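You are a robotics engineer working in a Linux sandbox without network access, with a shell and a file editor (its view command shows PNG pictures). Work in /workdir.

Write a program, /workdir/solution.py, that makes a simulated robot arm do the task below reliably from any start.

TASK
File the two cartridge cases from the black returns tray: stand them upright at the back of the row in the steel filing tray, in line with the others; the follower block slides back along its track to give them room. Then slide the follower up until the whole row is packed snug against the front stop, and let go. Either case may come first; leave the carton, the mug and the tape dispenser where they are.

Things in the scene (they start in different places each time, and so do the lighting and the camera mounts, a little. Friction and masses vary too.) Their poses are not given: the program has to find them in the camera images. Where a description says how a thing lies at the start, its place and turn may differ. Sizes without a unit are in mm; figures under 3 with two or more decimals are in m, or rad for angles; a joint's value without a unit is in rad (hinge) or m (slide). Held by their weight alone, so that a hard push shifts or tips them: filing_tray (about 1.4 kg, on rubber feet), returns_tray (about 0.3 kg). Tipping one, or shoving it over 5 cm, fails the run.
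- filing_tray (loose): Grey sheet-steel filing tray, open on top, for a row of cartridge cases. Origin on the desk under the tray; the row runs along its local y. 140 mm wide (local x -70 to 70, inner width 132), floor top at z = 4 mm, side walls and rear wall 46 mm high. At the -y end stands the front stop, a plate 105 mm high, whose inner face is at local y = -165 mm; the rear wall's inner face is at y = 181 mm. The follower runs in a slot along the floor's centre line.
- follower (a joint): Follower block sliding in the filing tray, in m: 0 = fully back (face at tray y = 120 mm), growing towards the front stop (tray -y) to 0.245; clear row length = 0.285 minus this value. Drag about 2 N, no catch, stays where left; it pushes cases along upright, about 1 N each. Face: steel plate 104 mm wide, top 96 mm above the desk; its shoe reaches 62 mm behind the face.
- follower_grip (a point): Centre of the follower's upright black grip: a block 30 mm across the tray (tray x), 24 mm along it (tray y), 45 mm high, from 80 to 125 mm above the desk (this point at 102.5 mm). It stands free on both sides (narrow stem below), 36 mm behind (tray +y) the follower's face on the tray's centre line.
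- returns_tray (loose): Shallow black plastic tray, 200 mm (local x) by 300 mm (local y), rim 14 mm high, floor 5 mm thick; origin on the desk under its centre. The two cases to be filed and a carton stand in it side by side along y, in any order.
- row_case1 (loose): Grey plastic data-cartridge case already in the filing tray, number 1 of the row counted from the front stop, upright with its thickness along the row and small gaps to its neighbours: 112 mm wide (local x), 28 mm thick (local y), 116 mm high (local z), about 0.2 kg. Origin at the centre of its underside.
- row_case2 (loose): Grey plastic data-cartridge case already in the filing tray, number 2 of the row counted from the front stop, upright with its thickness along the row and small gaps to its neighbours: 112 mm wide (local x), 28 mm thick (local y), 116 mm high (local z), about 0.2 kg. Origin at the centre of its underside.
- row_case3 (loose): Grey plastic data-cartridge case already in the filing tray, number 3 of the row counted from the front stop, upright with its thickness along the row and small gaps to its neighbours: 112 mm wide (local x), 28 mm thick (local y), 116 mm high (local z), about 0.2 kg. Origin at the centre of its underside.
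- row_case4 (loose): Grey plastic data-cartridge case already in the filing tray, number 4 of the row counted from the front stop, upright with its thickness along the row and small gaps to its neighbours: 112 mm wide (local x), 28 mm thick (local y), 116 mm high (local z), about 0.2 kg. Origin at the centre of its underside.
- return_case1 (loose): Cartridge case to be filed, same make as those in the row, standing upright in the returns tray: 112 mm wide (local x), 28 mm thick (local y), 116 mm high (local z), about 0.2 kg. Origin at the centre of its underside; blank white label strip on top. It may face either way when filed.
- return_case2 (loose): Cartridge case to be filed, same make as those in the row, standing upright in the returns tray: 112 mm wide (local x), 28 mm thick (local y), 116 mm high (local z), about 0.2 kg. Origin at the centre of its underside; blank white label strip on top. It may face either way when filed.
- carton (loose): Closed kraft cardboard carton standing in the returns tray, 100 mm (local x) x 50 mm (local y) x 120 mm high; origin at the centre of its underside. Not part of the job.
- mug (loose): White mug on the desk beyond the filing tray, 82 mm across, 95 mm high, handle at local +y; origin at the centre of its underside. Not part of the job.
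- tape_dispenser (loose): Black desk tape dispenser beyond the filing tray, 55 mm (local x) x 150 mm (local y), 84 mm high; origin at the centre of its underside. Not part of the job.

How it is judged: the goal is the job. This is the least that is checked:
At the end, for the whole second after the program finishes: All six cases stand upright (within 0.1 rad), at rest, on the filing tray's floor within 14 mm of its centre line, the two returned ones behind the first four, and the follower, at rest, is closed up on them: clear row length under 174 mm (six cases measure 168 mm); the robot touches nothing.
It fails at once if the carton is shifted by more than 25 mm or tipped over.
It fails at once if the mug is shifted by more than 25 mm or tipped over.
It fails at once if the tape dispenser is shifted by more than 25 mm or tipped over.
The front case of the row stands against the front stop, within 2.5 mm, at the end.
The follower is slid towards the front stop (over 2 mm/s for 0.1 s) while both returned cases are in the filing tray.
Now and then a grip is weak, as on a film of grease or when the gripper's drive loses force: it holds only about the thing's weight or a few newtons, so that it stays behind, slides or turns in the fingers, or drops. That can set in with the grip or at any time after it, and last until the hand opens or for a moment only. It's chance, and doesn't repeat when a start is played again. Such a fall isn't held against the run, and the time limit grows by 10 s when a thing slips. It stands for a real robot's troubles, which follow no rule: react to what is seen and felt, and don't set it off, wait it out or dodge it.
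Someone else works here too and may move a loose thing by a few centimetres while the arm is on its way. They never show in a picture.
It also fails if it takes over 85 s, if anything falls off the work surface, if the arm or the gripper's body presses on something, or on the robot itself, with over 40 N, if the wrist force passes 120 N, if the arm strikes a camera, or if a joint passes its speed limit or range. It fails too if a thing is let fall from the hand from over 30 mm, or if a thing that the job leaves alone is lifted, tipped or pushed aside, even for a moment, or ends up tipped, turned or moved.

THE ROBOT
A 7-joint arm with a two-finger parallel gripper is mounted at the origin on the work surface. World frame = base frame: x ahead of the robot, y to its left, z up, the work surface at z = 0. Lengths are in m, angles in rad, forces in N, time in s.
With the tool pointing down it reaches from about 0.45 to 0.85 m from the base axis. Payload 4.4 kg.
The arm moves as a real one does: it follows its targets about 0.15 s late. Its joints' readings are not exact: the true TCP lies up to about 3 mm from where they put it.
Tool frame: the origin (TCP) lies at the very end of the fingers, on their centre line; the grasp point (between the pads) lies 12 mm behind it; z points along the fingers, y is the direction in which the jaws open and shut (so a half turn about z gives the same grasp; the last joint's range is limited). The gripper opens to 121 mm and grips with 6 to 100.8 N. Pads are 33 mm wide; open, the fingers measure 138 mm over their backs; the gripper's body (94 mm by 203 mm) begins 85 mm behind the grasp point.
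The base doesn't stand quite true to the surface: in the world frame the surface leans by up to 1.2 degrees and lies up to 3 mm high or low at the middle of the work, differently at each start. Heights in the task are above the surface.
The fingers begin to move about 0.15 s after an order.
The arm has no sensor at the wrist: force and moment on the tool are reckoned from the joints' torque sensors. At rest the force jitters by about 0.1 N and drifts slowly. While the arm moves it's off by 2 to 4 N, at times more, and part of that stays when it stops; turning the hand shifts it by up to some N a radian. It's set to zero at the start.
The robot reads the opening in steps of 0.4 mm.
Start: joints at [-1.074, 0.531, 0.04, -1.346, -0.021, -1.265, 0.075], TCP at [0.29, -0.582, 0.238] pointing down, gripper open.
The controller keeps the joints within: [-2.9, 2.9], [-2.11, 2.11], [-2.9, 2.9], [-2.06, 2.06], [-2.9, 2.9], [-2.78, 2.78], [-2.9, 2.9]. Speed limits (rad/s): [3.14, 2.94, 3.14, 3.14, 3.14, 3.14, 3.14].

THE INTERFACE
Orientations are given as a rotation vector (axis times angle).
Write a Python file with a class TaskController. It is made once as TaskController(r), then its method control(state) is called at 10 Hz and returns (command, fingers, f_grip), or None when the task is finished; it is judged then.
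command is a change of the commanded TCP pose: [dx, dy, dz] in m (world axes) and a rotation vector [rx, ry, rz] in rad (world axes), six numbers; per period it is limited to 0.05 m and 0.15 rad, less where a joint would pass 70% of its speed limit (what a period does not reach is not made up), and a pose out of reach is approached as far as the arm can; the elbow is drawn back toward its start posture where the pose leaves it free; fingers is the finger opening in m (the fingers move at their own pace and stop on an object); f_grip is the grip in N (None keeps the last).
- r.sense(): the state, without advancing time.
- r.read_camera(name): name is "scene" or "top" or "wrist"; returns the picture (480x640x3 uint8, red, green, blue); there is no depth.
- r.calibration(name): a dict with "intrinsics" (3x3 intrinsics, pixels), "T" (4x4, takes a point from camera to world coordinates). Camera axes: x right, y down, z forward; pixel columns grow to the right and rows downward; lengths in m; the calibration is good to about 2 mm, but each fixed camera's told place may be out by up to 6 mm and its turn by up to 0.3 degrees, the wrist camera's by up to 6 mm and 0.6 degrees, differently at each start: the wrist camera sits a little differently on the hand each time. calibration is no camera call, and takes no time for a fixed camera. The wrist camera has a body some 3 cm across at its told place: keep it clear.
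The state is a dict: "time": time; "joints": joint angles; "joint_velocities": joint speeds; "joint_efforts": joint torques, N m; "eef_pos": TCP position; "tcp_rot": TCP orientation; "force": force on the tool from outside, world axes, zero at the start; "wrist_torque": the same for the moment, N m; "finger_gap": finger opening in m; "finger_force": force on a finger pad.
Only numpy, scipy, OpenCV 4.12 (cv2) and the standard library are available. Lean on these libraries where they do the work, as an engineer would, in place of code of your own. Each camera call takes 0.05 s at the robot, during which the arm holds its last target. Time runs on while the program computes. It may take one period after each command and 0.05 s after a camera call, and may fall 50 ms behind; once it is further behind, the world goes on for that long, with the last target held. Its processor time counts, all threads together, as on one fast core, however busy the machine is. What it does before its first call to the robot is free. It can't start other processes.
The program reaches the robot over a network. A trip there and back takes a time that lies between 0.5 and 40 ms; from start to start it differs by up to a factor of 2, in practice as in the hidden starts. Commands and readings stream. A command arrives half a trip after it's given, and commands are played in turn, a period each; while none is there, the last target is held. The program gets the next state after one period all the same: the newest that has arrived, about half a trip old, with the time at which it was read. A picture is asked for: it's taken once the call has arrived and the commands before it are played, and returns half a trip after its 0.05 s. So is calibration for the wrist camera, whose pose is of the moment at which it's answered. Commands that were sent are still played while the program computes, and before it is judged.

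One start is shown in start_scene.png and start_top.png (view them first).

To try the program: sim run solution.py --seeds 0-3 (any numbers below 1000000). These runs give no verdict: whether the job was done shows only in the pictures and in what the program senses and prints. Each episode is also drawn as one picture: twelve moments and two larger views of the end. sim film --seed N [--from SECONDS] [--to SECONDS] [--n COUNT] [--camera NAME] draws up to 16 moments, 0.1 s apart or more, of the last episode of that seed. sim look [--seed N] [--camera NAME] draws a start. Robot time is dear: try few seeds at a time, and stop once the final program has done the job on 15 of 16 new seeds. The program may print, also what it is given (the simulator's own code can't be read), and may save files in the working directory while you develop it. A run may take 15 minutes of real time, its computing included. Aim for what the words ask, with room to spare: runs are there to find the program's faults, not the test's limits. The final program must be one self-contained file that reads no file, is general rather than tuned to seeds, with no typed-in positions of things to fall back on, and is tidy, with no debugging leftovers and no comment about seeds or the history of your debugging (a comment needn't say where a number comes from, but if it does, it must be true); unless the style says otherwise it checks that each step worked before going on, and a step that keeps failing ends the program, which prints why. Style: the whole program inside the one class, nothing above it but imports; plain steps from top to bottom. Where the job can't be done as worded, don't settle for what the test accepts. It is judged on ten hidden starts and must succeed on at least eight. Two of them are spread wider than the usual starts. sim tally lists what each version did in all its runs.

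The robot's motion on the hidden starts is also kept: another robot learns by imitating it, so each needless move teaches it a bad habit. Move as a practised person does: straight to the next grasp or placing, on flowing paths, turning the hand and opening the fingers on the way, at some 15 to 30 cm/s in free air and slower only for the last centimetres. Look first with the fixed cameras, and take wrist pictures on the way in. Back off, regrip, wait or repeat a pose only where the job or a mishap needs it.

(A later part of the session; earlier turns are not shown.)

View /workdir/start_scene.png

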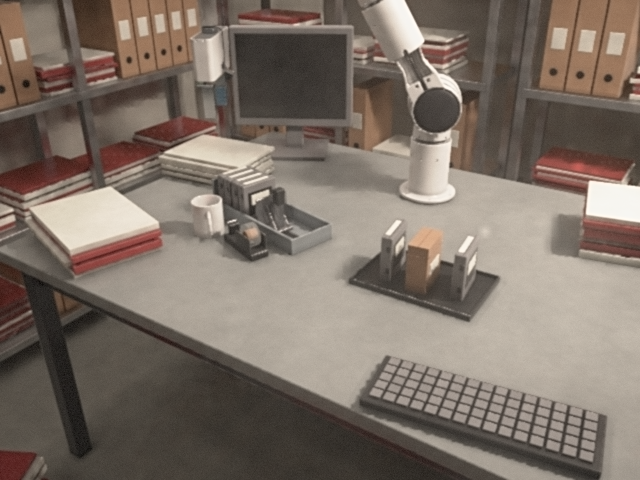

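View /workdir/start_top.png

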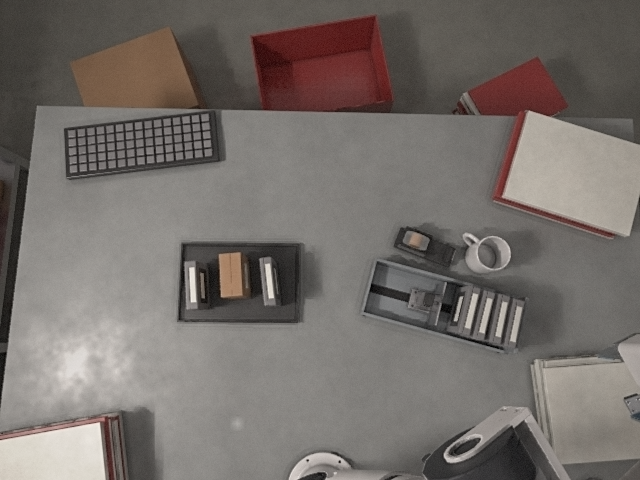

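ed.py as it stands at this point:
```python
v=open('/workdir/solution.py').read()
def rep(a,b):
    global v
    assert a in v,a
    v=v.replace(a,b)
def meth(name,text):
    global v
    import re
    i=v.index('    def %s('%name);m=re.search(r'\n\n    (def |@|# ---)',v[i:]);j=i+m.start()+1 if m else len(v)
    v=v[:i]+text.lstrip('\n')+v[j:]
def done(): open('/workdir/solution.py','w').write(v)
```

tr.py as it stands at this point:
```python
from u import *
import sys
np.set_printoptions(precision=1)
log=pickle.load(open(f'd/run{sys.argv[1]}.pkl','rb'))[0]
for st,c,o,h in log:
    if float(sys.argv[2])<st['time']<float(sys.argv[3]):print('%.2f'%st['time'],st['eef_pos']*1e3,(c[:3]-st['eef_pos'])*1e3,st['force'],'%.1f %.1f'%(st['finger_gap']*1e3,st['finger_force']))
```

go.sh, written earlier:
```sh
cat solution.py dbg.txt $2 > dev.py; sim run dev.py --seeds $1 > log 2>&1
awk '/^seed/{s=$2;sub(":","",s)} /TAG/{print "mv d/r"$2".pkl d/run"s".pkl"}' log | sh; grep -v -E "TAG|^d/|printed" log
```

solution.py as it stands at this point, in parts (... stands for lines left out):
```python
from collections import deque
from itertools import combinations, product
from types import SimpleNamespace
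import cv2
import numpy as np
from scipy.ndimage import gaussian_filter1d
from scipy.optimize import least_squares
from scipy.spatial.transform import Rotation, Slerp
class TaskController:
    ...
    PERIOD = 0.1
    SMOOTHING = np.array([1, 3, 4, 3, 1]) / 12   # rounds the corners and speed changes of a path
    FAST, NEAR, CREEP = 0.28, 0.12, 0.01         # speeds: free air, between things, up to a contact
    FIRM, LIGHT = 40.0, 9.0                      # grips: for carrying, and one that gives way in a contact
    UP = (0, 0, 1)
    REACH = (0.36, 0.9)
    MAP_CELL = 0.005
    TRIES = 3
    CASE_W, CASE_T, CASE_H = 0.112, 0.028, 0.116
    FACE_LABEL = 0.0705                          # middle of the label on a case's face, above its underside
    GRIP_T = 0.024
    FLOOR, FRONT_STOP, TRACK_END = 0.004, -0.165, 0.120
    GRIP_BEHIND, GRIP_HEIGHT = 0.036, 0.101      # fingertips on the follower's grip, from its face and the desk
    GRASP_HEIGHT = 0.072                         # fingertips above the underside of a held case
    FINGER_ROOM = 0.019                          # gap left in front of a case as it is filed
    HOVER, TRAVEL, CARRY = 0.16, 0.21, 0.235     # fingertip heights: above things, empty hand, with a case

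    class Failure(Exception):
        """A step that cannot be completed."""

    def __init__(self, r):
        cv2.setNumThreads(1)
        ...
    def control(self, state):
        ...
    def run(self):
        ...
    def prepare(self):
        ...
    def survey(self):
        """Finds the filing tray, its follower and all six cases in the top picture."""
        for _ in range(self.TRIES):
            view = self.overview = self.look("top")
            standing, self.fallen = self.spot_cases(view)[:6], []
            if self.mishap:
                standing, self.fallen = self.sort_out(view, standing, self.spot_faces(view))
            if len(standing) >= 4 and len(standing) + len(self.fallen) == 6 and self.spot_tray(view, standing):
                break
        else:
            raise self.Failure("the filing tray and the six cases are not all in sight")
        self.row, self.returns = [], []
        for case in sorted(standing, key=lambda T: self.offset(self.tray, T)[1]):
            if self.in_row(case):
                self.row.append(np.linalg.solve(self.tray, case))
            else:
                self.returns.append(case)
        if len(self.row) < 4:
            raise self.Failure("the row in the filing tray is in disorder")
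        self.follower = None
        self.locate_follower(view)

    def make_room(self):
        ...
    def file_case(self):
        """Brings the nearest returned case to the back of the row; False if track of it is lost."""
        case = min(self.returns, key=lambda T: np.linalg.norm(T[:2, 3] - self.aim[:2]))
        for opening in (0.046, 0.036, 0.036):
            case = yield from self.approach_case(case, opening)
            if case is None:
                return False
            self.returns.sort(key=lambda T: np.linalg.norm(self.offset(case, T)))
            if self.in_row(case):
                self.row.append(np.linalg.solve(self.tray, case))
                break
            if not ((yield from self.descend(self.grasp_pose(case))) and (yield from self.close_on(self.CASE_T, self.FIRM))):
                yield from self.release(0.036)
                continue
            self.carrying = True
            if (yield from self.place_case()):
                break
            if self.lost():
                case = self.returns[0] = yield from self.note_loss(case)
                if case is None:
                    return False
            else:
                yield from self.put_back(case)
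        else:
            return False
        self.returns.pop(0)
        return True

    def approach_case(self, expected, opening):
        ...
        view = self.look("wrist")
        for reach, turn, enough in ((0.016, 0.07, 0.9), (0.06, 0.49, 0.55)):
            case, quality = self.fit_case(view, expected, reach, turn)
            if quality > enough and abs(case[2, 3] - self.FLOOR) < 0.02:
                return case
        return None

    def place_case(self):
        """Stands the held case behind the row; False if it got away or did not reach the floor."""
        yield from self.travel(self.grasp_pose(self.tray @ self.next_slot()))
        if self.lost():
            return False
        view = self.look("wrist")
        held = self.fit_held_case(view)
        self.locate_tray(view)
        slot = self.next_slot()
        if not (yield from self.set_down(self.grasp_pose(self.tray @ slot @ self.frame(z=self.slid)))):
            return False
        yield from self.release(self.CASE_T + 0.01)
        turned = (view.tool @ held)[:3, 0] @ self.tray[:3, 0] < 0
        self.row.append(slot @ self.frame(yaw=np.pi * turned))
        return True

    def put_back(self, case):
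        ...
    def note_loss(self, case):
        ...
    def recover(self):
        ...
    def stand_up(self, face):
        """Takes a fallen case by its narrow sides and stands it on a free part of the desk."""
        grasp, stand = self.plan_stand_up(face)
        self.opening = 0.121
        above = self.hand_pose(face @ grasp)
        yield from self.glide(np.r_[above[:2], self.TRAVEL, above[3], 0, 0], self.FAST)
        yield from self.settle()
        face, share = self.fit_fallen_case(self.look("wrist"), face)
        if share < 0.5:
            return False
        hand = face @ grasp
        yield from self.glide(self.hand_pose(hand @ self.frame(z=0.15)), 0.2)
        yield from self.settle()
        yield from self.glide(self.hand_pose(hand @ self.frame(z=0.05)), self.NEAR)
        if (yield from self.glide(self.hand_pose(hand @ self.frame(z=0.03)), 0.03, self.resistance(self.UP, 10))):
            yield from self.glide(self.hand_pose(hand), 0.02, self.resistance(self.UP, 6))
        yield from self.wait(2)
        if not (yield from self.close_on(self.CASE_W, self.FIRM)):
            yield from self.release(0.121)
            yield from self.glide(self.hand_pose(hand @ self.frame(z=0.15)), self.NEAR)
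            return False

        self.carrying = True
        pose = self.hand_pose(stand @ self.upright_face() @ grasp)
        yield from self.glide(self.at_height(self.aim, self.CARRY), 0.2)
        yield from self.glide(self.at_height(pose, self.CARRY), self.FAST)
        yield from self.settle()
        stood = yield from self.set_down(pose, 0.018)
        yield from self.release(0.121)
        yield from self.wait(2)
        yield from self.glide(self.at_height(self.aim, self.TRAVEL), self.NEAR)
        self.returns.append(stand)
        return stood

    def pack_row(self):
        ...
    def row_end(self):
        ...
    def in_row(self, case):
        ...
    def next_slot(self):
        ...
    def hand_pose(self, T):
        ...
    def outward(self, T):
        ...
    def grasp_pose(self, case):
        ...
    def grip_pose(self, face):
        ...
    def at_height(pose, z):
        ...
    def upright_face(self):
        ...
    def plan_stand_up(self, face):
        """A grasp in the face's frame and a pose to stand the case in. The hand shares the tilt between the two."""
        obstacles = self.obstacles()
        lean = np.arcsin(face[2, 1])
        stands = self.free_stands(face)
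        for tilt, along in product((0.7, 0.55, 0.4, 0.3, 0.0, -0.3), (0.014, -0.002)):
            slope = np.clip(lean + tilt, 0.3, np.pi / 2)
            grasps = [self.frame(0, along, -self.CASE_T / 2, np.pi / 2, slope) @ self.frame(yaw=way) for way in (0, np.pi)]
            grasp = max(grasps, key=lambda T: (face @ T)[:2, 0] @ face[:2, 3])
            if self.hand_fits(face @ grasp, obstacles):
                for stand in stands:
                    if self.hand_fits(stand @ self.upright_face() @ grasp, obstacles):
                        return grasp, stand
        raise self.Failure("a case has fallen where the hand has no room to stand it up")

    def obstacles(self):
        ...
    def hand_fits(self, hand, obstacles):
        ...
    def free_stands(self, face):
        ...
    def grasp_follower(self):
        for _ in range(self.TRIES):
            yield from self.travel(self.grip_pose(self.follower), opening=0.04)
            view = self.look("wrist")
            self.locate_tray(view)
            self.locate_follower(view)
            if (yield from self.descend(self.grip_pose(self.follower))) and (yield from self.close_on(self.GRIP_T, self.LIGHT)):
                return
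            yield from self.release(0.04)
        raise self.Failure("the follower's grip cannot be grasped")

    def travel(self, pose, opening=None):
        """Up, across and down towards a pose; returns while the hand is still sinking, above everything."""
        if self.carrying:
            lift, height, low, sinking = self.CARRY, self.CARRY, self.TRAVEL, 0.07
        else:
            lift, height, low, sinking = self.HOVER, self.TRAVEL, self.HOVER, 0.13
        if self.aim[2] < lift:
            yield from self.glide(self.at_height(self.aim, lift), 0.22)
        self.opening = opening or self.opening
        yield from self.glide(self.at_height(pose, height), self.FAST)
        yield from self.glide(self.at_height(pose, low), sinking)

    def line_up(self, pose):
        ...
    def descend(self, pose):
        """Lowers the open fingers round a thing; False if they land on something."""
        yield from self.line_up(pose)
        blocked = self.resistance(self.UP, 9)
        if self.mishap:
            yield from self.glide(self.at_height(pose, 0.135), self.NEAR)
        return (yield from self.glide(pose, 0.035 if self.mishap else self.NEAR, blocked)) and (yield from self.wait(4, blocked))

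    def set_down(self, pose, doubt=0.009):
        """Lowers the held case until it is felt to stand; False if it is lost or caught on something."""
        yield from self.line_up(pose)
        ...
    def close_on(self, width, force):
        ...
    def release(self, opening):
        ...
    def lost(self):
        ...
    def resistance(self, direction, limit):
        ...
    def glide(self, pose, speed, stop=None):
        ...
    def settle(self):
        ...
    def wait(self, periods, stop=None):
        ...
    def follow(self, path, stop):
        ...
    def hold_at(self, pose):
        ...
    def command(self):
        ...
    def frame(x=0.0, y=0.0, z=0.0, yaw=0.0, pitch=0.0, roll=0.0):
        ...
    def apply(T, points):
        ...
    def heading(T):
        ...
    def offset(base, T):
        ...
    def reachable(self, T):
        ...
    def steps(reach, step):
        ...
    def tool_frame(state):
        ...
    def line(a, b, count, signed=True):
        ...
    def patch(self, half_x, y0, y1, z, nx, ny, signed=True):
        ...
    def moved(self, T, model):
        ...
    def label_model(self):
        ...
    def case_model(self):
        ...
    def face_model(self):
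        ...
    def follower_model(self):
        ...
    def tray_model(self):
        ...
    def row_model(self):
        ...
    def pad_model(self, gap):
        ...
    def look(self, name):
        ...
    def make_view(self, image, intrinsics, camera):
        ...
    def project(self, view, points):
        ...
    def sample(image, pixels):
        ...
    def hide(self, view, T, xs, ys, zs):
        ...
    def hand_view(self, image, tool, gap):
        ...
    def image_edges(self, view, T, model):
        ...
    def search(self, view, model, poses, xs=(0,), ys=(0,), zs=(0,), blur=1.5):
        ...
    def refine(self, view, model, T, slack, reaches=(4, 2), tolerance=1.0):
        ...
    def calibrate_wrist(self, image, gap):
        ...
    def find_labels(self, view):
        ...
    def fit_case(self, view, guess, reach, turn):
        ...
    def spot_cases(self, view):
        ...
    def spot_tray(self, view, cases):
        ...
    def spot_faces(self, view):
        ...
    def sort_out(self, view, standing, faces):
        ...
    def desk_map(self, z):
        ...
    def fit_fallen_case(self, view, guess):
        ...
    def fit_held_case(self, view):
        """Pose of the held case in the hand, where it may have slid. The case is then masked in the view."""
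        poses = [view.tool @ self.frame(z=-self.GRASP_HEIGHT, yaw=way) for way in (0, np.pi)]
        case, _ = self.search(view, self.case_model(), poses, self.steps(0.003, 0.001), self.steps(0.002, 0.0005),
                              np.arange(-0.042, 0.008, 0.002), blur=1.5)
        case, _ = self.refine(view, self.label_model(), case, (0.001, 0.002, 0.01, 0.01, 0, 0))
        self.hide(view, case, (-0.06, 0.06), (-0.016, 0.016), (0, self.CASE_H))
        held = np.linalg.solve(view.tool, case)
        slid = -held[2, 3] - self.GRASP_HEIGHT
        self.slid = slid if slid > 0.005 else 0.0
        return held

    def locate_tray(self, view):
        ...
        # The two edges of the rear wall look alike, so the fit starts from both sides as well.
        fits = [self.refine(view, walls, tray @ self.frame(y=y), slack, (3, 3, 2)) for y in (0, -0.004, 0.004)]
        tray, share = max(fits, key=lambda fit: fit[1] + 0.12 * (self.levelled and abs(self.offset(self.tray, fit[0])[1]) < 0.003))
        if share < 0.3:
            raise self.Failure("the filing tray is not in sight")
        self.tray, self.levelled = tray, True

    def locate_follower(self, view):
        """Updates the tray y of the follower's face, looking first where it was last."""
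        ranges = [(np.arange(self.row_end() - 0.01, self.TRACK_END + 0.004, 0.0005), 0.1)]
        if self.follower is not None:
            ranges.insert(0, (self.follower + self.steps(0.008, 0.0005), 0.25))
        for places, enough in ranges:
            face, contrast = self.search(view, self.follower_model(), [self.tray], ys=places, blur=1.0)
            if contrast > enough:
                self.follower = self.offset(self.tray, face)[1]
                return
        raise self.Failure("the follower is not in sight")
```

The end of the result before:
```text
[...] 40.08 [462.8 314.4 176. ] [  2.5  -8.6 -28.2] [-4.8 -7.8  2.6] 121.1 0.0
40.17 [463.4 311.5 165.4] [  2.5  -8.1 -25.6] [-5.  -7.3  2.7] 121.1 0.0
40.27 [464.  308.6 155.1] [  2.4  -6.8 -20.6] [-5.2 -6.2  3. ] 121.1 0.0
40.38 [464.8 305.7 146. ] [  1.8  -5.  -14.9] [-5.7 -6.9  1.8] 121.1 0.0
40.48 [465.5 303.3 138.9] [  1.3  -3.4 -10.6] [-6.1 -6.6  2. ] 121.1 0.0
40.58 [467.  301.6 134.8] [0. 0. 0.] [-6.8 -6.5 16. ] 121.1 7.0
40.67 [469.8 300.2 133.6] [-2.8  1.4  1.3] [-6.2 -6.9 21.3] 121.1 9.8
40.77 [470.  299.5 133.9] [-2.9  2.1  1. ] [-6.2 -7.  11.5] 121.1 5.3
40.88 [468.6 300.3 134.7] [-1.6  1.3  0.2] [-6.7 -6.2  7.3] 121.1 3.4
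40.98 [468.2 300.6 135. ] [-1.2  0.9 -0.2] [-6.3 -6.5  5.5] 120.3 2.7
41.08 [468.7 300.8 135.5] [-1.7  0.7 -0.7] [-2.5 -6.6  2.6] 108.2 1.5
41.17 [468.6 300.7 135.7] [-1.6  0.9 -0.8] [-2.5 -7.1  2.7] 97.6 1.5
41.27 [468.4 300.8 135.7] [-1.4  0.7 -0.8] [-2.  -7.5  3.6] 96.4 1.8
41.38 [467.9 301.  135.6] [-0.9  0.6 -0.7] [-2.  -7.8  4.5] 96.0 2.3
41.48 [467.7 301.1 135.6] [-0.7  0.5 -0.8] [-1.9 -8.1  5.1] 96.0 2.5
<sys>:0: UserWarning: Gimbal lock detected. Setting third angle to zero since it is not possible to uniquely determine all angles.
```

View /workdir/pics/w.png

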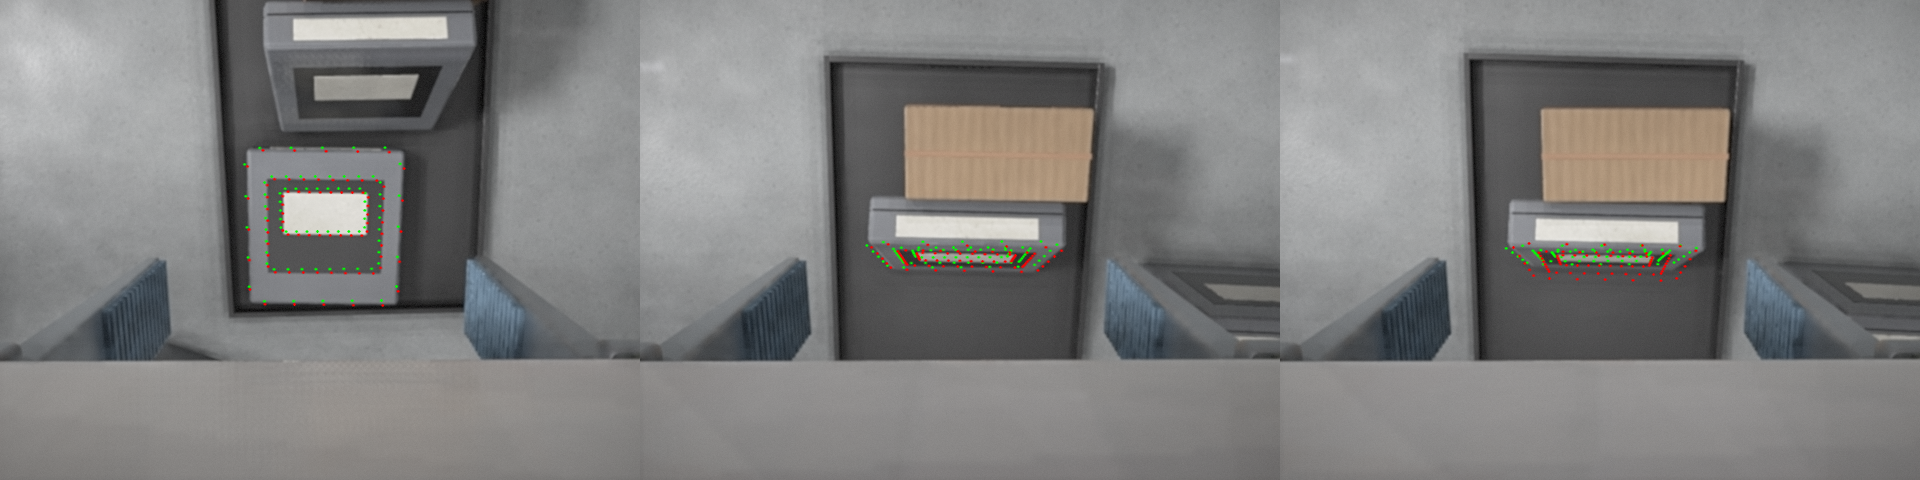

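```bash
cd /workdir; python3 - <<'E'
from ed import *
rep("np.clip(lean + tilt, 0.3, np.pi / 2)","np.clip(lean + tilt, 0.3, 0.9)")
rep("""        above = self.hand_pose(face @ grasp)
        yield from self.glide(np.r_[above[:2], self.TRAVEL, above[3], 0, 0], self.FAST)
""","""        above = self.frame(*face[:2, 3], self.TRAVEL, self.heading(face @ grasp))
        before_face = self.frame(x=0.07 * min(0, face[:3, 2] @ above[:3, 0]))
        yield from self.glide(self.hand_pose(above @ before_face), self.FAST)
""")
i=v.index if False else None
import ed
a=ed.v.index("        yield from self.glide(self.hand_pose(hand @ self.frame(z=0.05))");b=ed.v.index("            yield from self.release(0.121)")
ed.v=ed.v[:a]+'''        blocked = self.resistance(self.UP, 9)
        free = ((yield from self.glide(self.hand_pose(hand @ self.frame(z=0.06)), self.NEAR, blocked))
                and (yield from self.glide(self.hand_pose(hand @ self.frame(z=0.008)), 0.035, blocked)))
        if free:
            yield from self.glide(self.hand_pose(hand), 0.02, blocked)
            yield from self.wait(2, blocked)
        if not (free and (yield from self.close_on(self.CASE_W, self.FIRM))):
'''+ed.v[b:]
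done()
E
dr(){ (cat drop.txt; echo DELAY=$2) > x.txt; sh go.sh $1 x.txt; }; dr 6 0.6; dr 8 0.0
```

```text
seed 6: ran (83.24 s, 2.19 s of it while the program computed)
  peaks (forces smoothed over 0.04 s; joint_speed as a share of its limit): {'wrist_N': 17.5, 'joint_speed': 0.3}
    0.0   fol 37.2 0.63 rowend -32.8
    2.7 tray [ 426.9 -153.9    3.2   -4.4    0.8    0. ] [0.73, 0.81]
    2.7   fol 36.7 0.67 rowend -32.8
    5.0   release at [ -0.98 116.87 101.52] [-12.28  -3.59   6.6 ]
    6.8 case [509.5 161.6   3.4  15.5   0.    0. ] 1.0 moved [ 0.57  0.29 -0.63]
    9.4 WEAK 0.0 0.028616 [509.62 162.07 181.44]
    9.8   release at [ 49.43 284.76 231.47] [-5.18  0.82  0.21]
    13.6   fol 84.7 0.6 rowend -33.3
    31.4   down dz 2.8 [-6.67 -4.68  1.71] True
    31.4   release at [248.54 396.12  71.26] [-6.67 -4.68  1.71]
    45.3   down dz 0.7 [-3.87 -7.38  5.77] True
    45.3   release at [188.12 567.72  85.18] [-3.87 -7.38  5.77]
    49.8 case [649.3 399.1   0.5  17.6   0.    0. ] 1.0 moved [-0.72 -0.94  0.5 ]
    56.3 held [  1.1  -0.2 -70.3  -0.1   0.    0. ] 0.88
    56.3 tray [ 428.3 -152.6    4.9   -4.3    0.1    0. ] [0.64, 0.6]
    58.8   down dz -4.3 [-7.99  2.8  18.87] True
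    58.8   release at [ 0.13 -0.17 71.71] [-7.99  2.8  18.87]
    61.6 case [699.3 221.9  -3.   12.2   0.    0. ] 1.0 moved [-0.65 -3.08 -3.05]
    64.9 WEAK 14.28761824965477 0.027832 [699.37 221.94  69.44]
    65.4   release at [242.2  394.05 134.18] [-5.83 -1.52 -2.21]
    66.4 case [699.8 221.5  -3.3  12.2   0.    0. ] 1.0 moved [ 0.44 -0.38 -0.21]
    72.2 held [  0.2  -0.2 -72.8  -0.1   0.    0. ] 0.88
    72.2 tray [ 428.1 -152.6    4.9   -4.3    0.1    0. ] [0.72, 0.6]
    74.7   down dz -5.5 [-6.37  2.49 19.16] True
    74.7   release at [ 0.01 46.65 70.46] [-6.37  2.49 19.16]
    76.1 tray [ 427.1 -153.7    4.9   -4.3    0.1    0. ] [0.58, 0.55]
    76.1   fol 84.7 0.43 rowend 60.7
    80.2   release at [  0.95  40.04 101.38] [-1.52  7.46  3.75]
    81.6 tray [ 427.9 -153.2    4.9   -4.3    0.1    0. ] [0.73, 0.7]
    Done: six cases are packed against the front stop.
seed 6 drawn, picture: /workdir/pics/film_41_6.png
1 run
seed 8: ran (30.81 s, 0.85 s of it while the program computed)
  peaks (forces smoothed over 0.04 s; joint_speed as a share of its limit): {'wrist_N': 17.74, 'joint_speed': 0.15}
    0.0   fol 21.4 0.7 rowend -32.6
    2.9 tray [ 544.9 -140.    -1.4    7.7    0.4   -0.1] [0.81, 0.66]
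    2.9   fol 21.4 0.53 rowend -32.6
    5.3   release at [ -0.98 115.28 101.67] [ 0.78 -3.6   6.39]
    7.0 case [553.  170.1  -1.3  16.    0.    0. ] 1.0 moved [-2.56  1.08 -5.32]
    9.1 WEAK 5.051627531647682 0.028224 [552.4  169.6   74.19]
    11.1 held [  -1.6    0.3 -111.2    0.2    0.     0. ] 1.0
    11.1 tray [ 545.9 -139.6   -1.4    7.7    0.4   -0.1] [0.62, 0.67]
    13.2   down dz -1.9 [ 5.15  1.78 10.57] True
    13.2   release at [  0.14  -0.26 113.35] [ 5.15  1.78 10.57]
    15.8 case [482.9 333.6  -0.7  28.2   0.    0. ] 1.0 moved [-2.65  1.06 -4.72]
    20.4 held [  0.5   0.3 -70.4   0.2   0.    0. ] 1.0
    20.4 tray [ 545.3 -138.6   -1.4    7.8    0.4   -0.1] [0.55, 0.59]
    22.8   down dz -1.9 [ 2.6   2.53 16.09] True
    22.8   release at [ 0.11 47.02 74.06] [ 2.6   2.53 16.09]
    24.3 tray [ 544.8 -139.1   -1.4    7.7    0.4   -0.1] [0.52, 0.55]
    24.3   fol 82.9 0.51 rowend 61.4
    27.7   release at [  0.88  40.52 101.92] [ 5.41 10.82  9.94]
    29.1 tray [ 545.1 -139.    -1.4    7.7    0.4   -0.1] [0.58, 0.63]
    Done: six cases are packed against the front stop.
seed 8 drawn, picture: /workdir/pics/film_42_8.png
1 run
```

```bash
cd /workdir; python3 tr.py 6 64.5 65.6; python3 - <<'E'
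from ed import *
rep("0.16, 0.21, 0.235","0.16, 0.21, 0.245");rep("self.TRAVEL, 0.07","self.TRAVEL, 0.09");rep("np.arange(-0.042,","np.arange(-0.044,")
rep("""            if not ((yield from self.descend(self.grasp_pose(case))) and (yield from self.close_on(self.CASE_T, self.FIRM))):
                yield from self.release(0.036)
                continue
            self.carrying = True
""","""            if not (yield from self.lift_case(case)):
                yield from self.release(0.036)
                continue
""")
rep("    def place_case(self):",'''    def lift_case(self, case):
        """Grasps a standing case by its faces and lifts it; False if it stays or the grip is felt to weaken."""
        pose = self.grasp_pose(case)
        self.carrying = (yield from self.descend(pose)) and (yield from self.close_on(self.CASE_T, self.FIRM))
        if not self.carrying:
            return False
        if (yield from self.glide(self.at_height(pose, self.CARRY), 0.22, lambda: self.state["finger_force"] < 0.4 * self.FIRM)):
            return True
        if not self.lost():
            self.squeeze = self.LIGHT
            blocked = self.resistance(self.UP, 6)
            if (yield from self.glide(pose, 0.04, blocked)):
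                yield from self.wait(3, blocked)
        return False

    def place_case(self):''')
meth('locate_follower','''
    def locate_follower(self, view):
        """Updates the tray y of the follower's face, giving its last known place the benefit of a doubt."""
        model, track = self.follower_model(), np.arange(self.row_end() - 0.01, self.TRACK_END + 0.004, 0.0005)
        face, contrast = self.search(view, model, [self.tray], ys=track, blur=1.0)
        if contrast < 0.1:
            raise self.Failure("the follower is not in sight")
        if self.follower is not None:
            near, near_contrast = self.search(view, model, [self.tray], ys=self.follower + self.steps(0.008, 0.0005), blur=1.0)
            if near_contrast > contrast - 0.1:
                face = near
        self.follower = self.offset(self.tray, face)[1]
''')
done()
E
cat solution.py; python3 -m pyflakes solution.py
```

```text
64.52 [699.4 221.9  69.6] [-0.   0.1 -0.6] [-6.5 -1.9  1.1] 45.5 0.0
64.62 [699.4 221.9  69.5] [-0.  -0.  -0.5] [-6.7 -1.8  1.3] 33.3 0.0
64.72 [699.3 221.9  69.4] [0.  0.  1.3] [-7.1 -1.6  2. ] 27.8 39.9
64.82 [699.4 221.9  69.4] [-0.   0.   8.2] [-7.9 -1.7  3.2] 27.8 39.9
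64.92 [699.4 221.9  69.4] [-0. -0. 22.] [-6.3 -1.4 -0.7] 27.8 14.3
65.02 [698.1 221.6  72. ] [ 1.2  0.3 38.4] [-6.2 -1.8 -3.3] 27.8 13.9
65.12 [698.  221.6  81.4] [ 1.3  0.3 49.8] [-7.  -0.5 -3.1] 27.8 13.8
65.22 [698.8 221.7  97.6] [ 0.6  0.2 54.4] [-5.9 -2.1 -3. ] 27.8 13.8
65.32 [699.4 221.8 117.5] [-0.1  0.1 55.2] [-6.9 -1.3 -4.1] 27.8 13.7
65.42 [699.9 221.9 138.6] [-0.5  0.  34.2] [-5.8 -1.5 -2.2] 14.1 0.0
65.52 [700.1 222.  159.3] [-0.7 -0.  13.4] [-6.  -2.4  1. ] 12.2 0.0
from collections import deque
from itertools import combinations, product
from types import SimpleNamespace

import cv2
import numpy as np
from scipy.ndimage import gaussian_filter1d
from scipy.optimize import least_squares
from scipy.spatial.transform import Rotation, Slerp


class TaskController:
    """Files the two returned cartridge cases and packs the row with the follower.

    Poses of things are 4x4 matrices. Hand poses are (x, y, z, yaw, pitch, roll), with
    zero angles for a hand that points down and whose jaws open along world y.
    Steps that move the robot are generators that yield one command a period.
    """

    PERIOD = 0.1
    SMOOTHING = np.array([1, 3, 4, 3, 1]) / 12   # rounds the corners and speed changes of a path
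    FAST, NEAR, CREEP = 0.28, 0.12, 0.01         # speeds: free air, between things, up to a contact
    FIRM, LIGHT = 40.0, 9.0                      # grips: for carrying, and one that gives way in a contact
    UP = (0, 0, 1)
    REACH = (0.36, 0.9)
    MAP_CELL = 0.005
    TRIES = 3

    CASE_W, CASE_T, CASE_H = 0.112, 0.028, 0.116
    FACE_LABEL = 0.0705                          # middle of the label on a case's face, above its underside
    GRIP_T = 0.024
    FLOOR, FRONT_STOP, TRACK_END = 0.004, -0.165, 0.120
    GRIP_BEHIND, GRIP_HEIGHT = 0.036, 0.101      # fingertips on the follower's grip, from its face and the desk
    GRASP_HEIGHT = 0.072                         # fingertips above the underside of a held case
    FINGER_ROOM = 0.019                          # gap left in front of a case as it is filed
    HOVER, TRAVEL, CARRY = 0.16, 0.21, 0.245     # fingertip heights: above things, empty hand, with a case

    class Failure(Exception):
        """A step that cannot be completed."""

    def __init__(self, r):
        cv2.setNumThreads(1)
        self.robot = r
        self.script = self.run()

    def control(self, state):
        self.state = state
        try:
            return next(self.script, None)
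        except self.Failure as failure:
            print("Stopped:", failure)
            return None

    # ------------------------------------------------------------------ the job

    def run(self):
        self.prepare()
        self.survey()
        for _ in range(2 + self.TRIES):
            yield from self.make_room()
            if not (yield from self.file_case()):
                yield from self.recover()
            if len(self.row) == 6:
                break
        else:
            raise self.Failure("a case keeps getting away")
        yield from self.pack_row()
        print("Done: six cases are packed against the front stop.")

    def prepare(self):
        tool = self.tool_frame(self.state)
        self.hold_at(self.hand_pose(tool))
        self.commanded = self.home = self.aim
        self.mishap = False
        self.opening, self.squeeze, self.carrying, self.slid = self.state["finger_gap"], self.FIRM, False, 0.0
        told = self.robot.calibration("wrist")
        self.wrist_intrinsics, self.wrist_mount = np.array(told["intrinsics"]), np.linalg.solve(tool, told["T"])
        self.calibrate_wrist(self.robot.read_camera("wrist"), self.opening)

    def survey(self):
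        """Finds the filing tray, its follower and all six cases in the top picture."""
        for _ in range(self.TRIES):
            view = self.overview = self.look("top")
            standing, self.fallen = self.spot_cases(view)[:6], []
            if self.mishap:
                standing, self.fallen = self.sort_out(view, standing, self.spot_faces(view))
            if len(standing) >= 4 and len(standing) + len(self.fallen) == 6 and self.spot_tray(view, standing):
                break
        else:
            raise self.Failure("the filing tray and the six cases are not all in sight")
        self.row, self.returns = [], []
        for case in sorted(standing, key=lambda T: self.offset(self.tray, T)[1]):
            if self.in_row(case):
                self.row.append(np.linalg.solve(self.tray, case))
            else:
                self.returns.append(case)
        if len(self.row) < 4:
            raise self.Failure("the row in the filing tray is in disorder")
        self.follower = None
        self.locate_follower(view)

    def make_room(self):
        """Draws the follower back, if need be, far enough for the missing cases and the fingers beside them."""
        wanted = self.row_end() + (6 - len(self.row)) * (self.FINGER_ROOM + self.CASE_T) + 0.024
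        wanted = min(wanted, self.TRACK_END - 0.003)
        if self.follower > wanted - 0.008:
            return
        for _ in range(self.TRIES):
            yield from self.grasp_follower()
            yield from self.glide(self.grip_pose(wanted), 0.15)
            yield from self.wait(4)
            followed = abs(self.state["finger_gap"] - self.GRIP_T) < 0.004
            yield from self.release(0.04)
            if followed:
                self.follower = wanted
                return
        raise self.Failure("the follower does not slide back")

    def file_case(self):
        """Brings the nearest returned case to the back of the row; False if track of it is lost."""
        case = min(self.returns, key=lambda T: np.linalg.norm(T[:2, 3] - self.aim[:2]))
        for opening in (0.046, 0.036, 0.036):
            case = yield from self.approach_case(case, opening)
            if case is None:
                return False
            self.returns.sort(key=lambda T: np.linalg.norm(self.offset(case, T)))
            if self.in_row(case):
                self.row.append(np.linalg.solve(self.tray, case))
                break
            if not (yield from self.lift_case(case)):
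                yield from self.release(0.036)
                continue
            if (yield from self.place_case()):
                break
            if self.lost():
                case = self.returns[0] = yield from self.note_loss(case)
                if case is None:
                    return False
            else:
                yield from self.put_back(case)
        else:
            return False
        self.returns.pop(0)
        return True

    def approach_case(self, expected, opening):
        """Brings the hand over a standing case; returns its pose as seen on the way in, or None."""
        yield from self.travel(self.grasp_pose(expected), opening)
        view = self.look("wrist")
        for reach, turn, enough in ((0.016, 0.07, 0.9), (0.06, 0.49, 0.55)):
            case, quality = self.fit_case(view, expected, reach, turn)
            if quality > enough and abs(case[2, 3] - self.FLOOR) < 0.02:
                return case
        return None

    def lift_case(self, case):
        """Grasps a standing case by its faces and lifts it; False if it stays or the grip is felt to weaken."""
        pose = self.grasp_pose(case)
        self.carrying = (yield from self.descend(pose)) and (yield from self.close_on(self.CASE_T, self.FIRM))
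        if not self.carrying:
            return False
        if (yield from self.glide(self.at_height(pose, self.CARRY), 0.22, lambda: self.state["finger_force"] < 0.4 * self.FIRM)):
            return True
        if not self.lost():
            self.squeeze = self.LIGHT
            blocked = self.resistance(self.UP, 6)
            if (yield from self.glide(pose, 0.04, blocked)):
                yield from self.wait(3, blocked)
        return False

    def place_case(self):
        """Stands the held case behind the row; False if it got away or did not reach the floor."""
        yield from self.travel(self.grasp_pose(self.tray @ self.next_slot()))
        if self.lost():
            return False
        view = self.look("wrist")
        held = self.fit_held_case(view)
        self.locate_tray(view)
        slot = self.next_slot()
        if not (yield from self.set_down(self.grasp_pose(self.tray @ slot @ self.frame(z=self.slid)))):
            return False
        yield from self.release(self.CASE_T + 0.01)
        turned = (view.tool @ held)[:3, 0] @ self.tray[:3, 0] < 0
        self.row.append(slot @ self.frame(yaw=np.pi * turned))
        return True

    def put_back(self, case):
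        """Returns a case that sits badly in the hand to where it stood, for a fresh grasp."""
        pose = self.grasp_pose(case @ self.frame(z=self.slid))
        yield from self.travel(pose)
        yield from self.set_down(pose, 0.025)
        yield from self.release(0.036)

    def note_loss(self, case):
        """Stops the emptied hand. Returns where the case may still stand, or None if it fell on the way."""
        hand = self.tool_frame(self.state)
        self.hold_at(self.commanded)
        yield from self.release(0.036)
        for place in (case, self.tray @ self.next_slot()):
            if np.linalg.norm(self.offset(place, hand)[:2]) < 0.03:
                return place
        return None

    def recover(self):
        """Clears the top camera's view, finds the cases again and stands up any that have fallen."""
        self.mishap = True
        for _ in range(self.TRIES):
            yield from self.glide(self.at_height(self.aim, self.TRAVEL), self.FAST)
            yield from self.glide(self.home, self.FAST)
            yield from self.settle()
            self.survey()
            while self.fallen and (yield from self.stand_up(self.fallen[0])):
                self.fallen.pop(0)
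            if not self.fallen:
                return
        raise self.Failure("a fallen case cannot be stood up")

    def stand_up(self, face):
        """Takes a fallen case by its narrow sides and stands it on a free part of the desk."""
        grasp, stand = self.plan_stand_up(face)
        self.opening = 0.121
        above = self.frame(*face[:2, 3], self.TRAVEL, self.heading(face @ grasp))
        before_face = self.frame(x=0.07 * min(0, face[:3, 2] @ above[:3, 0]))
        yield from self.glide(self.hand_pose(above @ before_face), self.FAST)
        yield from self.settle()
        face, share = self.fit_fallen_case(self.look("wrist"), face)
        if share < 0.5:
            return False
        hand = face @ grasp
        yield from self.glide(self.hand_pose(hand @ self.frame(z=0.15)), 0.2)
        yield from self.settle()
        blocked = self.resistance(self.UP, 9)
        free = ((yield from self.glide(self.hand_pose(hand @ self.frame(z=0.06)), self.NEAR, blocked))
                and (yield from self.glide(self.hand_pose(hand @ self.frame(z=0.008)), 0.035, blocked)))
        if free:
            yield from self.glide(self.hand_pose(hand), 0.02, blocked)
            yield from self.wait(2, blocked)
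        if not (free and (yield from self.close_on(self.CASE_W, self.FIRM))):
            yield from self.release(0.121)
            yield from self.glide(self.hand_pose(hand @ self.frame(z=0.15)), self.NEAR)
            return False

        self.carrying = True
        pose = self.hand_pose(stand @ self.upright_face() @ grasp)
        yield from self.glide(self.at_height(self.aim, self.CARRY), 0.2)
        yield from self.glide(self.at_height(pose, self.CARRY), self.FAST)
        yield from self.settle()
        stood = yield from self.set_down(pose, 0.018)
        yield from self.release(0.121)
        yield from self.wait(2)
        yield from self.glide(self.at_height(self.aim, self.TRAVEL), self.NEAR)
        self.returns.append(stand)
        return stood

    def pack_row(self):
        """Slides the follower up until the row bears on the front stop, lets go and checks the result."""
        packed = self.FRONT_STOP + 6 * self.CASE_T
        for _ in range(self.TRIES):
            yield from self.grasp_follower()
            along = self.tray[:3, 1]
            jammed = self.resistance(along, 15)
            if ((yield from self.glide(self.grip_pose(min(packed + 0.009, self.follower)), 0.1, jammed))
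                    and (yield from self.glide(self.grip_pose(packed + 0.002), 0.014, jammed))):
                # A tray that slides easily gives way before the stop is felt, so the stroke is bounded too.
                felt, limit = self.resistance(along, 3.5), self.grip_pose(packed - 0.002)[:3]
                yield from self.glide(self.grip_pose(packed - 0.012), 0.008,
                                      lambda: felt() or (self.state["eef_pos"] - limit) @ along < 0)
            yield from self.release(0.038)
            let_go = self.tool_frame(self.state)
            yield from self.glide(self.at_height(self.aim, self.TRAVEL), 0.22)
            yield from self.wait(6)

            self.follower = packed
            for i, case in enumerate(self.row):
                case[1, 3] = self.FRONT_STOP + (i + 0.5) * self.CASE_T
            view = self.look("wrist")
            self.locate_tray(view)
            row, contrast = self.search(view, self.row_model(), [self.tray], ys=self.steps(0.012, 0.0005), blur=2.0)
            slack = max(self.offset(self.tray, row)[1], self.offset(self.tray, let_go)[1] - self.GRIP_BEHIND - packed)
            if slack < 0.005 and contrast > 0.2:
                return
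        raise self.Failure("the row does not close up")

    # ------------------------------------------------------------------ places for the hand

    def row_end(self):
        return self.row[-1][1, 3] + self.CASE_T / 2

    def in_row(self, case):
        """Whether a standing case is in the filing tray, in line with the row and close behind it."""
        T = np.linalg.solve(self.tray, case)
        end = self.row_end() if self.row else self.FRONT_STOP
        return abs(T[0, 3]) < 0.015 and abs(T[1, 0]) < 0.25 and 0 < T[1, 3] - end < 0.065

    def next_slot(self):
        return self.frame(0, self.row_end() + self.FINGER_ROOM + self.CASE_T / 2, self.FLOOR)

    def hand_pose(self, T):
        return np.r_[T[:3, 3], Rotation.from_matrix(T[:3, :3]).as_euler("ZYX")]

    def outward(self, T):
        """The pose or its half turn, whichever has its x axis pointing away from the robot."""
        return T if T[:2, 0] @ T[:2, 3] > 0 else T @ self.frame(yaw=np.pi)

    def grasp_pose(self, case):
        return self.hand_pose(self.outward(case @ self.frame(z=self.GRASP_HEIGHT)))

    def grip_pose(self, face):
        return self.hand_pose(self.outward(self.tray @ self.frame(0, face + self.GRIP_BEHIND, self.GRIP_HEIGHT)))
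< truncated lines 321-646 >
...view = self.make_view(image, self.wrist_intrinsics, tool @ self.wrist_mount)
        view.tool = tool
        self.hide(view, tool, (-0.047, 0.0165), (-0.1, 0.1), (0.097, 0.1))
        for side in (-1, 1):
            self.hide(view, tool, (-0.018, 0.019), side * (gap / 2 + np.array([-0.001, 0.01])), (0, 0.09))
            self.hide(view, tool, (-0.018, 0.021), side * (gap / 2 + np.array([0.0, 0.06])), (0.09, 0.097))
        return view

    def image_edges(self, view, T, model):
        """Pixels of a model's samples, and the unit normals towards their bright side."""
        pixels = self.project(view, self.apply(T, model[:, :3]))
        along = self.project(view, self.apply(T, model[:, :3] + 0.001 * model[:, 3:6])) - pixels
        return pixels, along[:, ::-1] * [1, -1] / np.linalg.norm(along, axis=1, keepdims=True)

    def search(self, view, model, poses, xs=(0,), ys=(0,), zs=(0,), blur=1.5):
        """Tries every pose with every shift along its own axes; returns the best and its edge contrast."""
        shade = cv2.GaussianBlur(view.shade, (0, 0), blur)
        shade[view.clear == 0] = np.nan
        shade[[0, -1]] = shade[:, [0, -1]] = np.nan
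        shifts = np.array(list(product(xs, ys, zs)), float)
        best, best_score = poses[0], -np.inf
        for T in poses:
            across = (self.image_edges(view, T, model)[1] * blur).astype(np.float32)
            P = view.P @ T
            p = self.apply(P, model[:, :3]).astype(np.float32) + (shifts @ P[:, :3].T).astype(np.float32)[:, None]
            pixels = p[..., :2] / p[..., 2:]
            rise = np.nan_to_num(self.sample(shade, pixels + across) - self.sample(shade, pixels - across))
            scores = np.tanh(np.where(model[:, 6] > 0, rise, 0.7 * np.abs(rise)) / 0.2).mean(axis=1)
            if scores.max() > best_score:
                best, best_score = T @ self.frame(*shifts[scores.argmax()]), scores.max()
        return best, best_score

    def refine(self, view, model, T, slack, reaches=(4, 2), tolerance=1.0):
        """Fits a pose to the nearest image edges, with `slack` as the prior spread of its six coordinates.
        Returns the pose and the share of the visible samples that lie on an edge."""
        slack = np.array(slack, float)
        u = np.zeros(6)
        for reach in reaches:
            pixels, normals = self.image_edges(view, T @ self.frame(*u * slack), model)
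            offsets = self.steps(reach, 0.25)
            probes = pixels[:, None] + normals[:, None] * offsets[:, None]
            rise = self.sample(view.shade, probes + normals[:, None]) - self.sample(view.shade, probes - normals[:, None])
            rise = gaussian_filter1d(np.where(model[:, 6:] > 0, rise, np.abs(rise)), 2, axis=1, mode="nearest")
            visible = self.sample(view.clear, probes).min(axis=1) > 0.99
            found = offsets[rise.argmax(axis=1)]
            use = visible & (rise.max(axis=1) > 0.04) & (np.abs(found) < reach)
            if use.sum() < 8:
                return T, 0.0
            nudged = [self.project(view, self.apply(T @ self.frame(*(u + e) * slack), model[:, :3])) for e in 0.01 * np.eye(6)]
            slope = ((np.array(nudged) - pixels) * normals).sum(axis=2).T[use] / 0.01
            wanted = found[use] + slope @ u
            A, b = np.vstack([slope, 0.5 * np.eye(6)]), np.r_[wanted, np.zeros(6)]
            u = least_squares(lambda v: A @ v - b, u, lambda v: A.copy(), loss="soft_l1", f_scale=0.4, max_nfev=15).x
        hits = np.sum(np.abs(slope @ u - wanted) < tolerance)
        return T @ self.frame(*u * slack), hits / max(visible.sum(), 0.4 * len(model))

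    # ------------------------------------------------------------------ finding things

    def calibrate_wrist(self, image, gap):
        """Shifts the wrist camera's told mount until the blue pads appear where they are."""
        view = self.make_view(image, self.wrist_intrinsics, self.wrist_mount)
        red, _, blue = cv2.split(np.log(image.astype(np.float32) + 15))
        model, span = self.pad_model(gap), self.steps(0.01, 0.001)
        grey, view.shade = view.shade, 2 * (red - blue)
        pads, _ = self.search(view, model, [np.eye(4)], span, span, span[2:-2:2], blur=2.5)
        view.shade, model[:, 6], span = grey, False, self.steps(0.002, 0.0005)
        pads, _ = self.search(view, model, [pads], span, span, 2 * span, blur=1.0)
        pads, share = self.refine(view, model, pads, (0.004, 0.004, 0.004, 0.008, 0, 0), (3, 2))
        if share > 0.5:
            self.wrist_mount = np.linalg.solve(pads, self.wrist_mount)

    def find_labels(self, view):
        """Rough poses of the standing cases within reach, from their label strips, the clearest first."""
        cell, half, found = 0.002, 330, []
        centre = self.frame(sum(self.REACH) / 2, 0, self.FLOOR)
        for yaw in np.radians(np.arange(-90, 90, 6)):
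            T = centre @ self.frame(yaw=yaw) @ self.frame(-half * cell, -half * cell)
            warp = (view.P @ T @ self.frame(z=self.CASE_H))[:, [0, 1, 3]] * [cell, cell, 1]
            plan = cv2.warpPerspective(view.shade, warp, (2 * half, 2 * half), flags=cv2.INTER_LINEAR | cv2.WARP_INVERSE_MAP)
            flank, end = cv2.blur(plan, (13, 3)), cv2.blur(plan, (3, 5))
            ridge = cv2.erode(cv2.blur(plan, (1, 5)), np.ones((1, 13))) - np.maximum(np.roll(flank, 6, 0), np.roll(flank, -6, 0))
            ridge = np.minimum(ridge, np.minimum(np.roll(ridge, 13, 1), np.roll(ridge, -13, 1)))
            ends = np.minimum(*[np.roll(end, 18 * s, 1) - np.roll(end, 24 * s, 1) for s in (-1, 1)])
            score = np.minimum(ridge, 1.5 * ends)
            for i, j in np.argwhere((score > 0.12) & (score == cv2.dilate(score, np.ones((9, 9))))):
                found.append((score[i, j], T @ self.frame(j * cell, i * cell)))
        labels = []
        for _, T in sorted(found, key=lambda item: -item[0]):
            apart = all(np.any(np.abs(self.offset(other, T)[:2]) > (0.09, 0.022)) for other in labels)
            if apart and self.reachable(T):
                labels.append(T)
        return labels

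    def fit_case(self, view, guess, reach, turn):
        """Pose of a standing case near a guess, from a wrist view, and how well it fits."""
        model = self.case_model()
        poses = [guess @ self.frame(yaw=way + a) for way in (0, np.pi) for a in self.steps(turn, 0.07)]
        case, _ = self.search(view, model, poses, self.steps(reach, 0.003), self.steps(reach, 0.002), blur=3.0)
        sight = np.linalg.solve(case, np.r_[view.eye, 1])[:3] - (0, 0, self.CASE_H)
        poses = [case @ self.frame(*sight / sight[2] * rise, yaw=way + a)
                 for way in (0, np.pi) for a in self.steps(0.05, 0.025) for rise in self.steps(0.012, 0.006)]
        case, _ = self.search(view, model, poses, self.steps(0.016, 0.001), self.steps(0.005, 0.0006), blur=1.2)
        case, share = self.refine(view, self.label_model(), case, (0.005, 0.005, 0.005, 0.1, 0, 0), (3, 3), tolerance=2.0)
        _, contrast = self.search(view, model, [case], blur=1.2)
        return case, min(share, contrast / 0.6)

    def spot_cases(self, view):
        """Poses of the standing cases in a fixed camera's view, the clearest first."""
        cases, model, span = [], self.label_model(), self.steps(0.006, 0.002)
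        for guess in self.find_labels(view)[:8]:
            case, _ = self.search(view, model, [guess @ self.frame(yaw=a) for a in self.steps(0.06, 0.06)], span, span, blur=1.0)
            case, share = self.refine(view, model, case, (0.005, 0.005, 0, 0.1, 0, 0), (2, 1.5))
            either_way = [case, case @ self.frame(y=-0.008, yaw=np.pi)]
            case, contrast = self.search(view, self.case_model(), either_way, blur=1.0)
            if share > 0.6 and contrast > 0.5:
                cases.append(case)
        return cases

    def spot_tray(self, view, cases):
        """Finds the filing tray round the four cases that stand closest together."""
        row = min(combinations(cases, 4), key=lambda group: np.var([T[:2, 3] for T in group], axis=0).sum())
        middle = np.mean([T[:2, 3] for T in row], axis=0)
        yaw = np.angle(sum(np.exp(2j * self.heading(T)) for T in row)) / 2
        guesses = [self.frame(*middle, 0, yaw + way + turn) @ self.frame(y=-self.FRONT_STOP - 2.4 * self.CASE_T)
                   for way in (0, np.pi) for turn in self.steps(0.08, 0.02)]
        tray, _ = self.search(view, self.tray_model(), guesses, self.steps(0.01, 0.002), self.steps(0.016, 0.002), blur=1.0)
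        self.tray, share = self.refine(view, self.tray_model(), tray, (0.005, 0.005, 0, 0.03, 0, 0), (2, 1.5))
        self.levelled = False
        return share > 0.35

    def spot_faces(self, view):
        """Frames and contrasts of the upturned case faces in a fixed camera's view, the clearest first."""
        bright = cv2.morphologyEx(view.shade, cv2.MORPH_TOPHAT, np.ones((19, 19))) > 0.35
        bright = cv2.morphologyEx(np.uint8(bright), cv2.MORPH_OPEN, np.ones((4, 4)))
        _, _, stats, centres = cv2.connectedComponentsWithStats(bright, connectivity=4)
        model, span, faces = self.face_model(), self.steps(0.008, 0.002), []
        for pixel in centres[(stats[:, cv2.CC_STAT_AREA] > 80) & (stats[:, cv2.CC_STAT_AREA] < 600)]:
            poses = []
            for lean in (0.0, 0.4, 0.7, 0.9, 1.1, 1.25):
                z = self.FLOOR + self.FACE_LABEL * np.sin(lean) + self.CASE_T * np.cos(lean)
                place = np.linalg.solve((view.P @ self.frame(z=z))[:, [0, 1, 3]], np.r_[pixel, 1])
                centre = self.frame(*place[:2] / place[2], z)
                if self.reachable(centre):
                    poses += [centre @ self.frame(yaw=yaw, roll=lean) for yaw in np.radians(np.arange(0, 360, 10))]
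            if poses:
                face, _ = self.search(view, model, poses, span, span)
                face, _ = self.refine(view, model, face, (0.005, 0.005, 0, 0.1, 0.02, 0.05), (3, 2))
                faces.append(self.search(view, model, [face], blur=1.0))
        return sorted((fit for fit in faces if fit[1] > 0.66), key=lambda fit: -fit[1])

    def sort_out(self, view, standing, faces):
        """Splits what was spotted into standing and fallen cases: one that leans shows both its top and its face."""
        fallen, span = [], self.steps(0.006, 0.001)
        for face, contrast in faces:
            top = face @ self.frame(0, self.CASE_H - self.FACE_LABEL, -self.CASE_T / 2)
            twin = next((T for T in standing if np.hypot(*self.offset(T, top)[:2]) < 0.02), None)
            if twin is not None:
                upright = [twin @ self.frame(yaw=way) @ self.upright_face() for way in (0, np.pi)]
                if contrast < max(0.72, self.search(view, self.face_model(), upright, span, span, span, blur=1.0)[1] + 0.1):
                    continue
                if face[2, 1] > 0.5:
                    standing = [T for T in standing if T is not twin]
            if len(standing) + len(fallen) < 6:
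                fallen.append(face)
        return standing, fallen

    def desk_map(self, z):
        """A grid of places at one height in front of the robot, and their colours in the top picture."""
        xs, ys = np.arange(0.25, self.REACH[1] + 0.05, self.MAP_CELL), self.steps(0.6, self.MAP_CELL)
        places = np.stack(np.meshgrid(xs, ys, [z]), axis=-1)[:, :, 0]
        image = cv2.GaussianBlur(self.overview.image.astype(np.float32), (0, 0), 0.8)
        return places, self.sample(image, self.project(self.overview, places))

    def fit_fallen_case(self, view, guess):
        """Face frame of a fallen case near a guess, from a wrist view, and how well it fits."""
        model, span = self.face_model(), self.steps(0.024, 0.002)
        poses = [guess @ self.frame(yaw=a, roll=b) for a in self.steps(0.06, 0.06) for b in self.steps(0.3, 0.15)]
        face, _ = self.search(view, model, poses, span, span, self.steps(0.016, 0.008), blur=2.0)
        return self.refine(view, model, face, (0.01, 0.01, 0.01, 0.1, 0.1, 0.1), (5, 3, 2))

    def fit_held_case(self, view):
        """Pose of the held case in the hand, where it may have slid. The case is then masked in the view."""
        poses = [view.tool @ self.frame(z=-self.GRASP_HEIGHT, yaw=way) for way in (0, np.pi)]
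        case, _ = self.search(view, self.case_model(), poses, self.steps(0.003, 0.001), self.steps(0.002, 0.0005),
                              np.arange(-0.044, 0.008, 0.002), blur=1.5)
        case, _ = self.refine(view, self.label_model(), case, (0.001, 0.002, 0.01, 0.01, 0, 0))
        self.hide(view, case, (-0.06, 0.06), (-0.016, 0.016), (0, self.CASE_H))
        held = np.linalg.solve(view.tool, case)
        slid = -held[2, 3] - self.GRASP_HEIGHT
        self.slid = slid if slid > 0.005 else 0.0
        return held

    def locate_tray(self, view):
        """Updates the filing tray's pose, which someone may have changed. The first view also gives its height and lean."""
        walls, wide = self.tray_model(), self.steps(0.056, 0.004)
        whole = np.vstack([walls, self.row_model()])
        slack = (0.005, 0.005, 0, 0.03, 0, 0) if self.levelled else (0.005, 0.005, 0.004, 0.03, 0.002, 0.002)
        turned = [self.tray @ self.frame(yaw=a) for a in self.steps(0.24, 0.03)]
        rough, _ = self.search(view, whole[::3], turned, wide, wide, blur=3.0)
        found = []
        for guess, span in ((self.tray, self.steps(0.014, 0.002)), (rough, self.steps(0.006, 0.002))):
            turned = [guess @ self.frame(yaw=a) for a in self.steps(0.015, 0.015)]
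            found.append(self.search(view, whole, turned, span, span, blur=2.0))
        tray, _ = max(found, key=lambda fit: fit[1])
        # The two edges of the rear wall look alike, so the fit starts from both sides as well.
        fits = [self.refine(view, walls, tray @ self.frame(y=y), slack, (3, 3, 2)) for y in (0, -0.004, 0.004)]
        tray, share = max(fits, key=lambda fit: fit[1] + 0.12 * (self.levelled and abs(self.offset(self.tray, fit[0])[1]) < 0.003))
        if share < 0.3:
            raise self.Failure("the filing tray is not in sight")
        self.tray, self.levelled = tray, True

    def locate_follower(self, view):
        """Updates the tray y of the follower's face, giving its last known place the benefit of a doubt."""
        model, track = self.follower_model(), np.arange(self.row_end() - 0.01, self.TRACK_END + 0.004, 0.0005)
        face, contrast = self.search(view, model, [self.tray], ys=track, blur=1.0)
        if contrast < 0.1:
            raise self.Failure("the follower is not in sight")
        if self.follower is not None:
            near, near_contrast = self.search(view, model, [self.tray], ys=self.follower + self.steps(0.008, 0.0005), blur=1.0)
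            if near_contrast > contrast - 0.1:
                face = near
        self.follower = self.offset(self.tray, face)[1]
```

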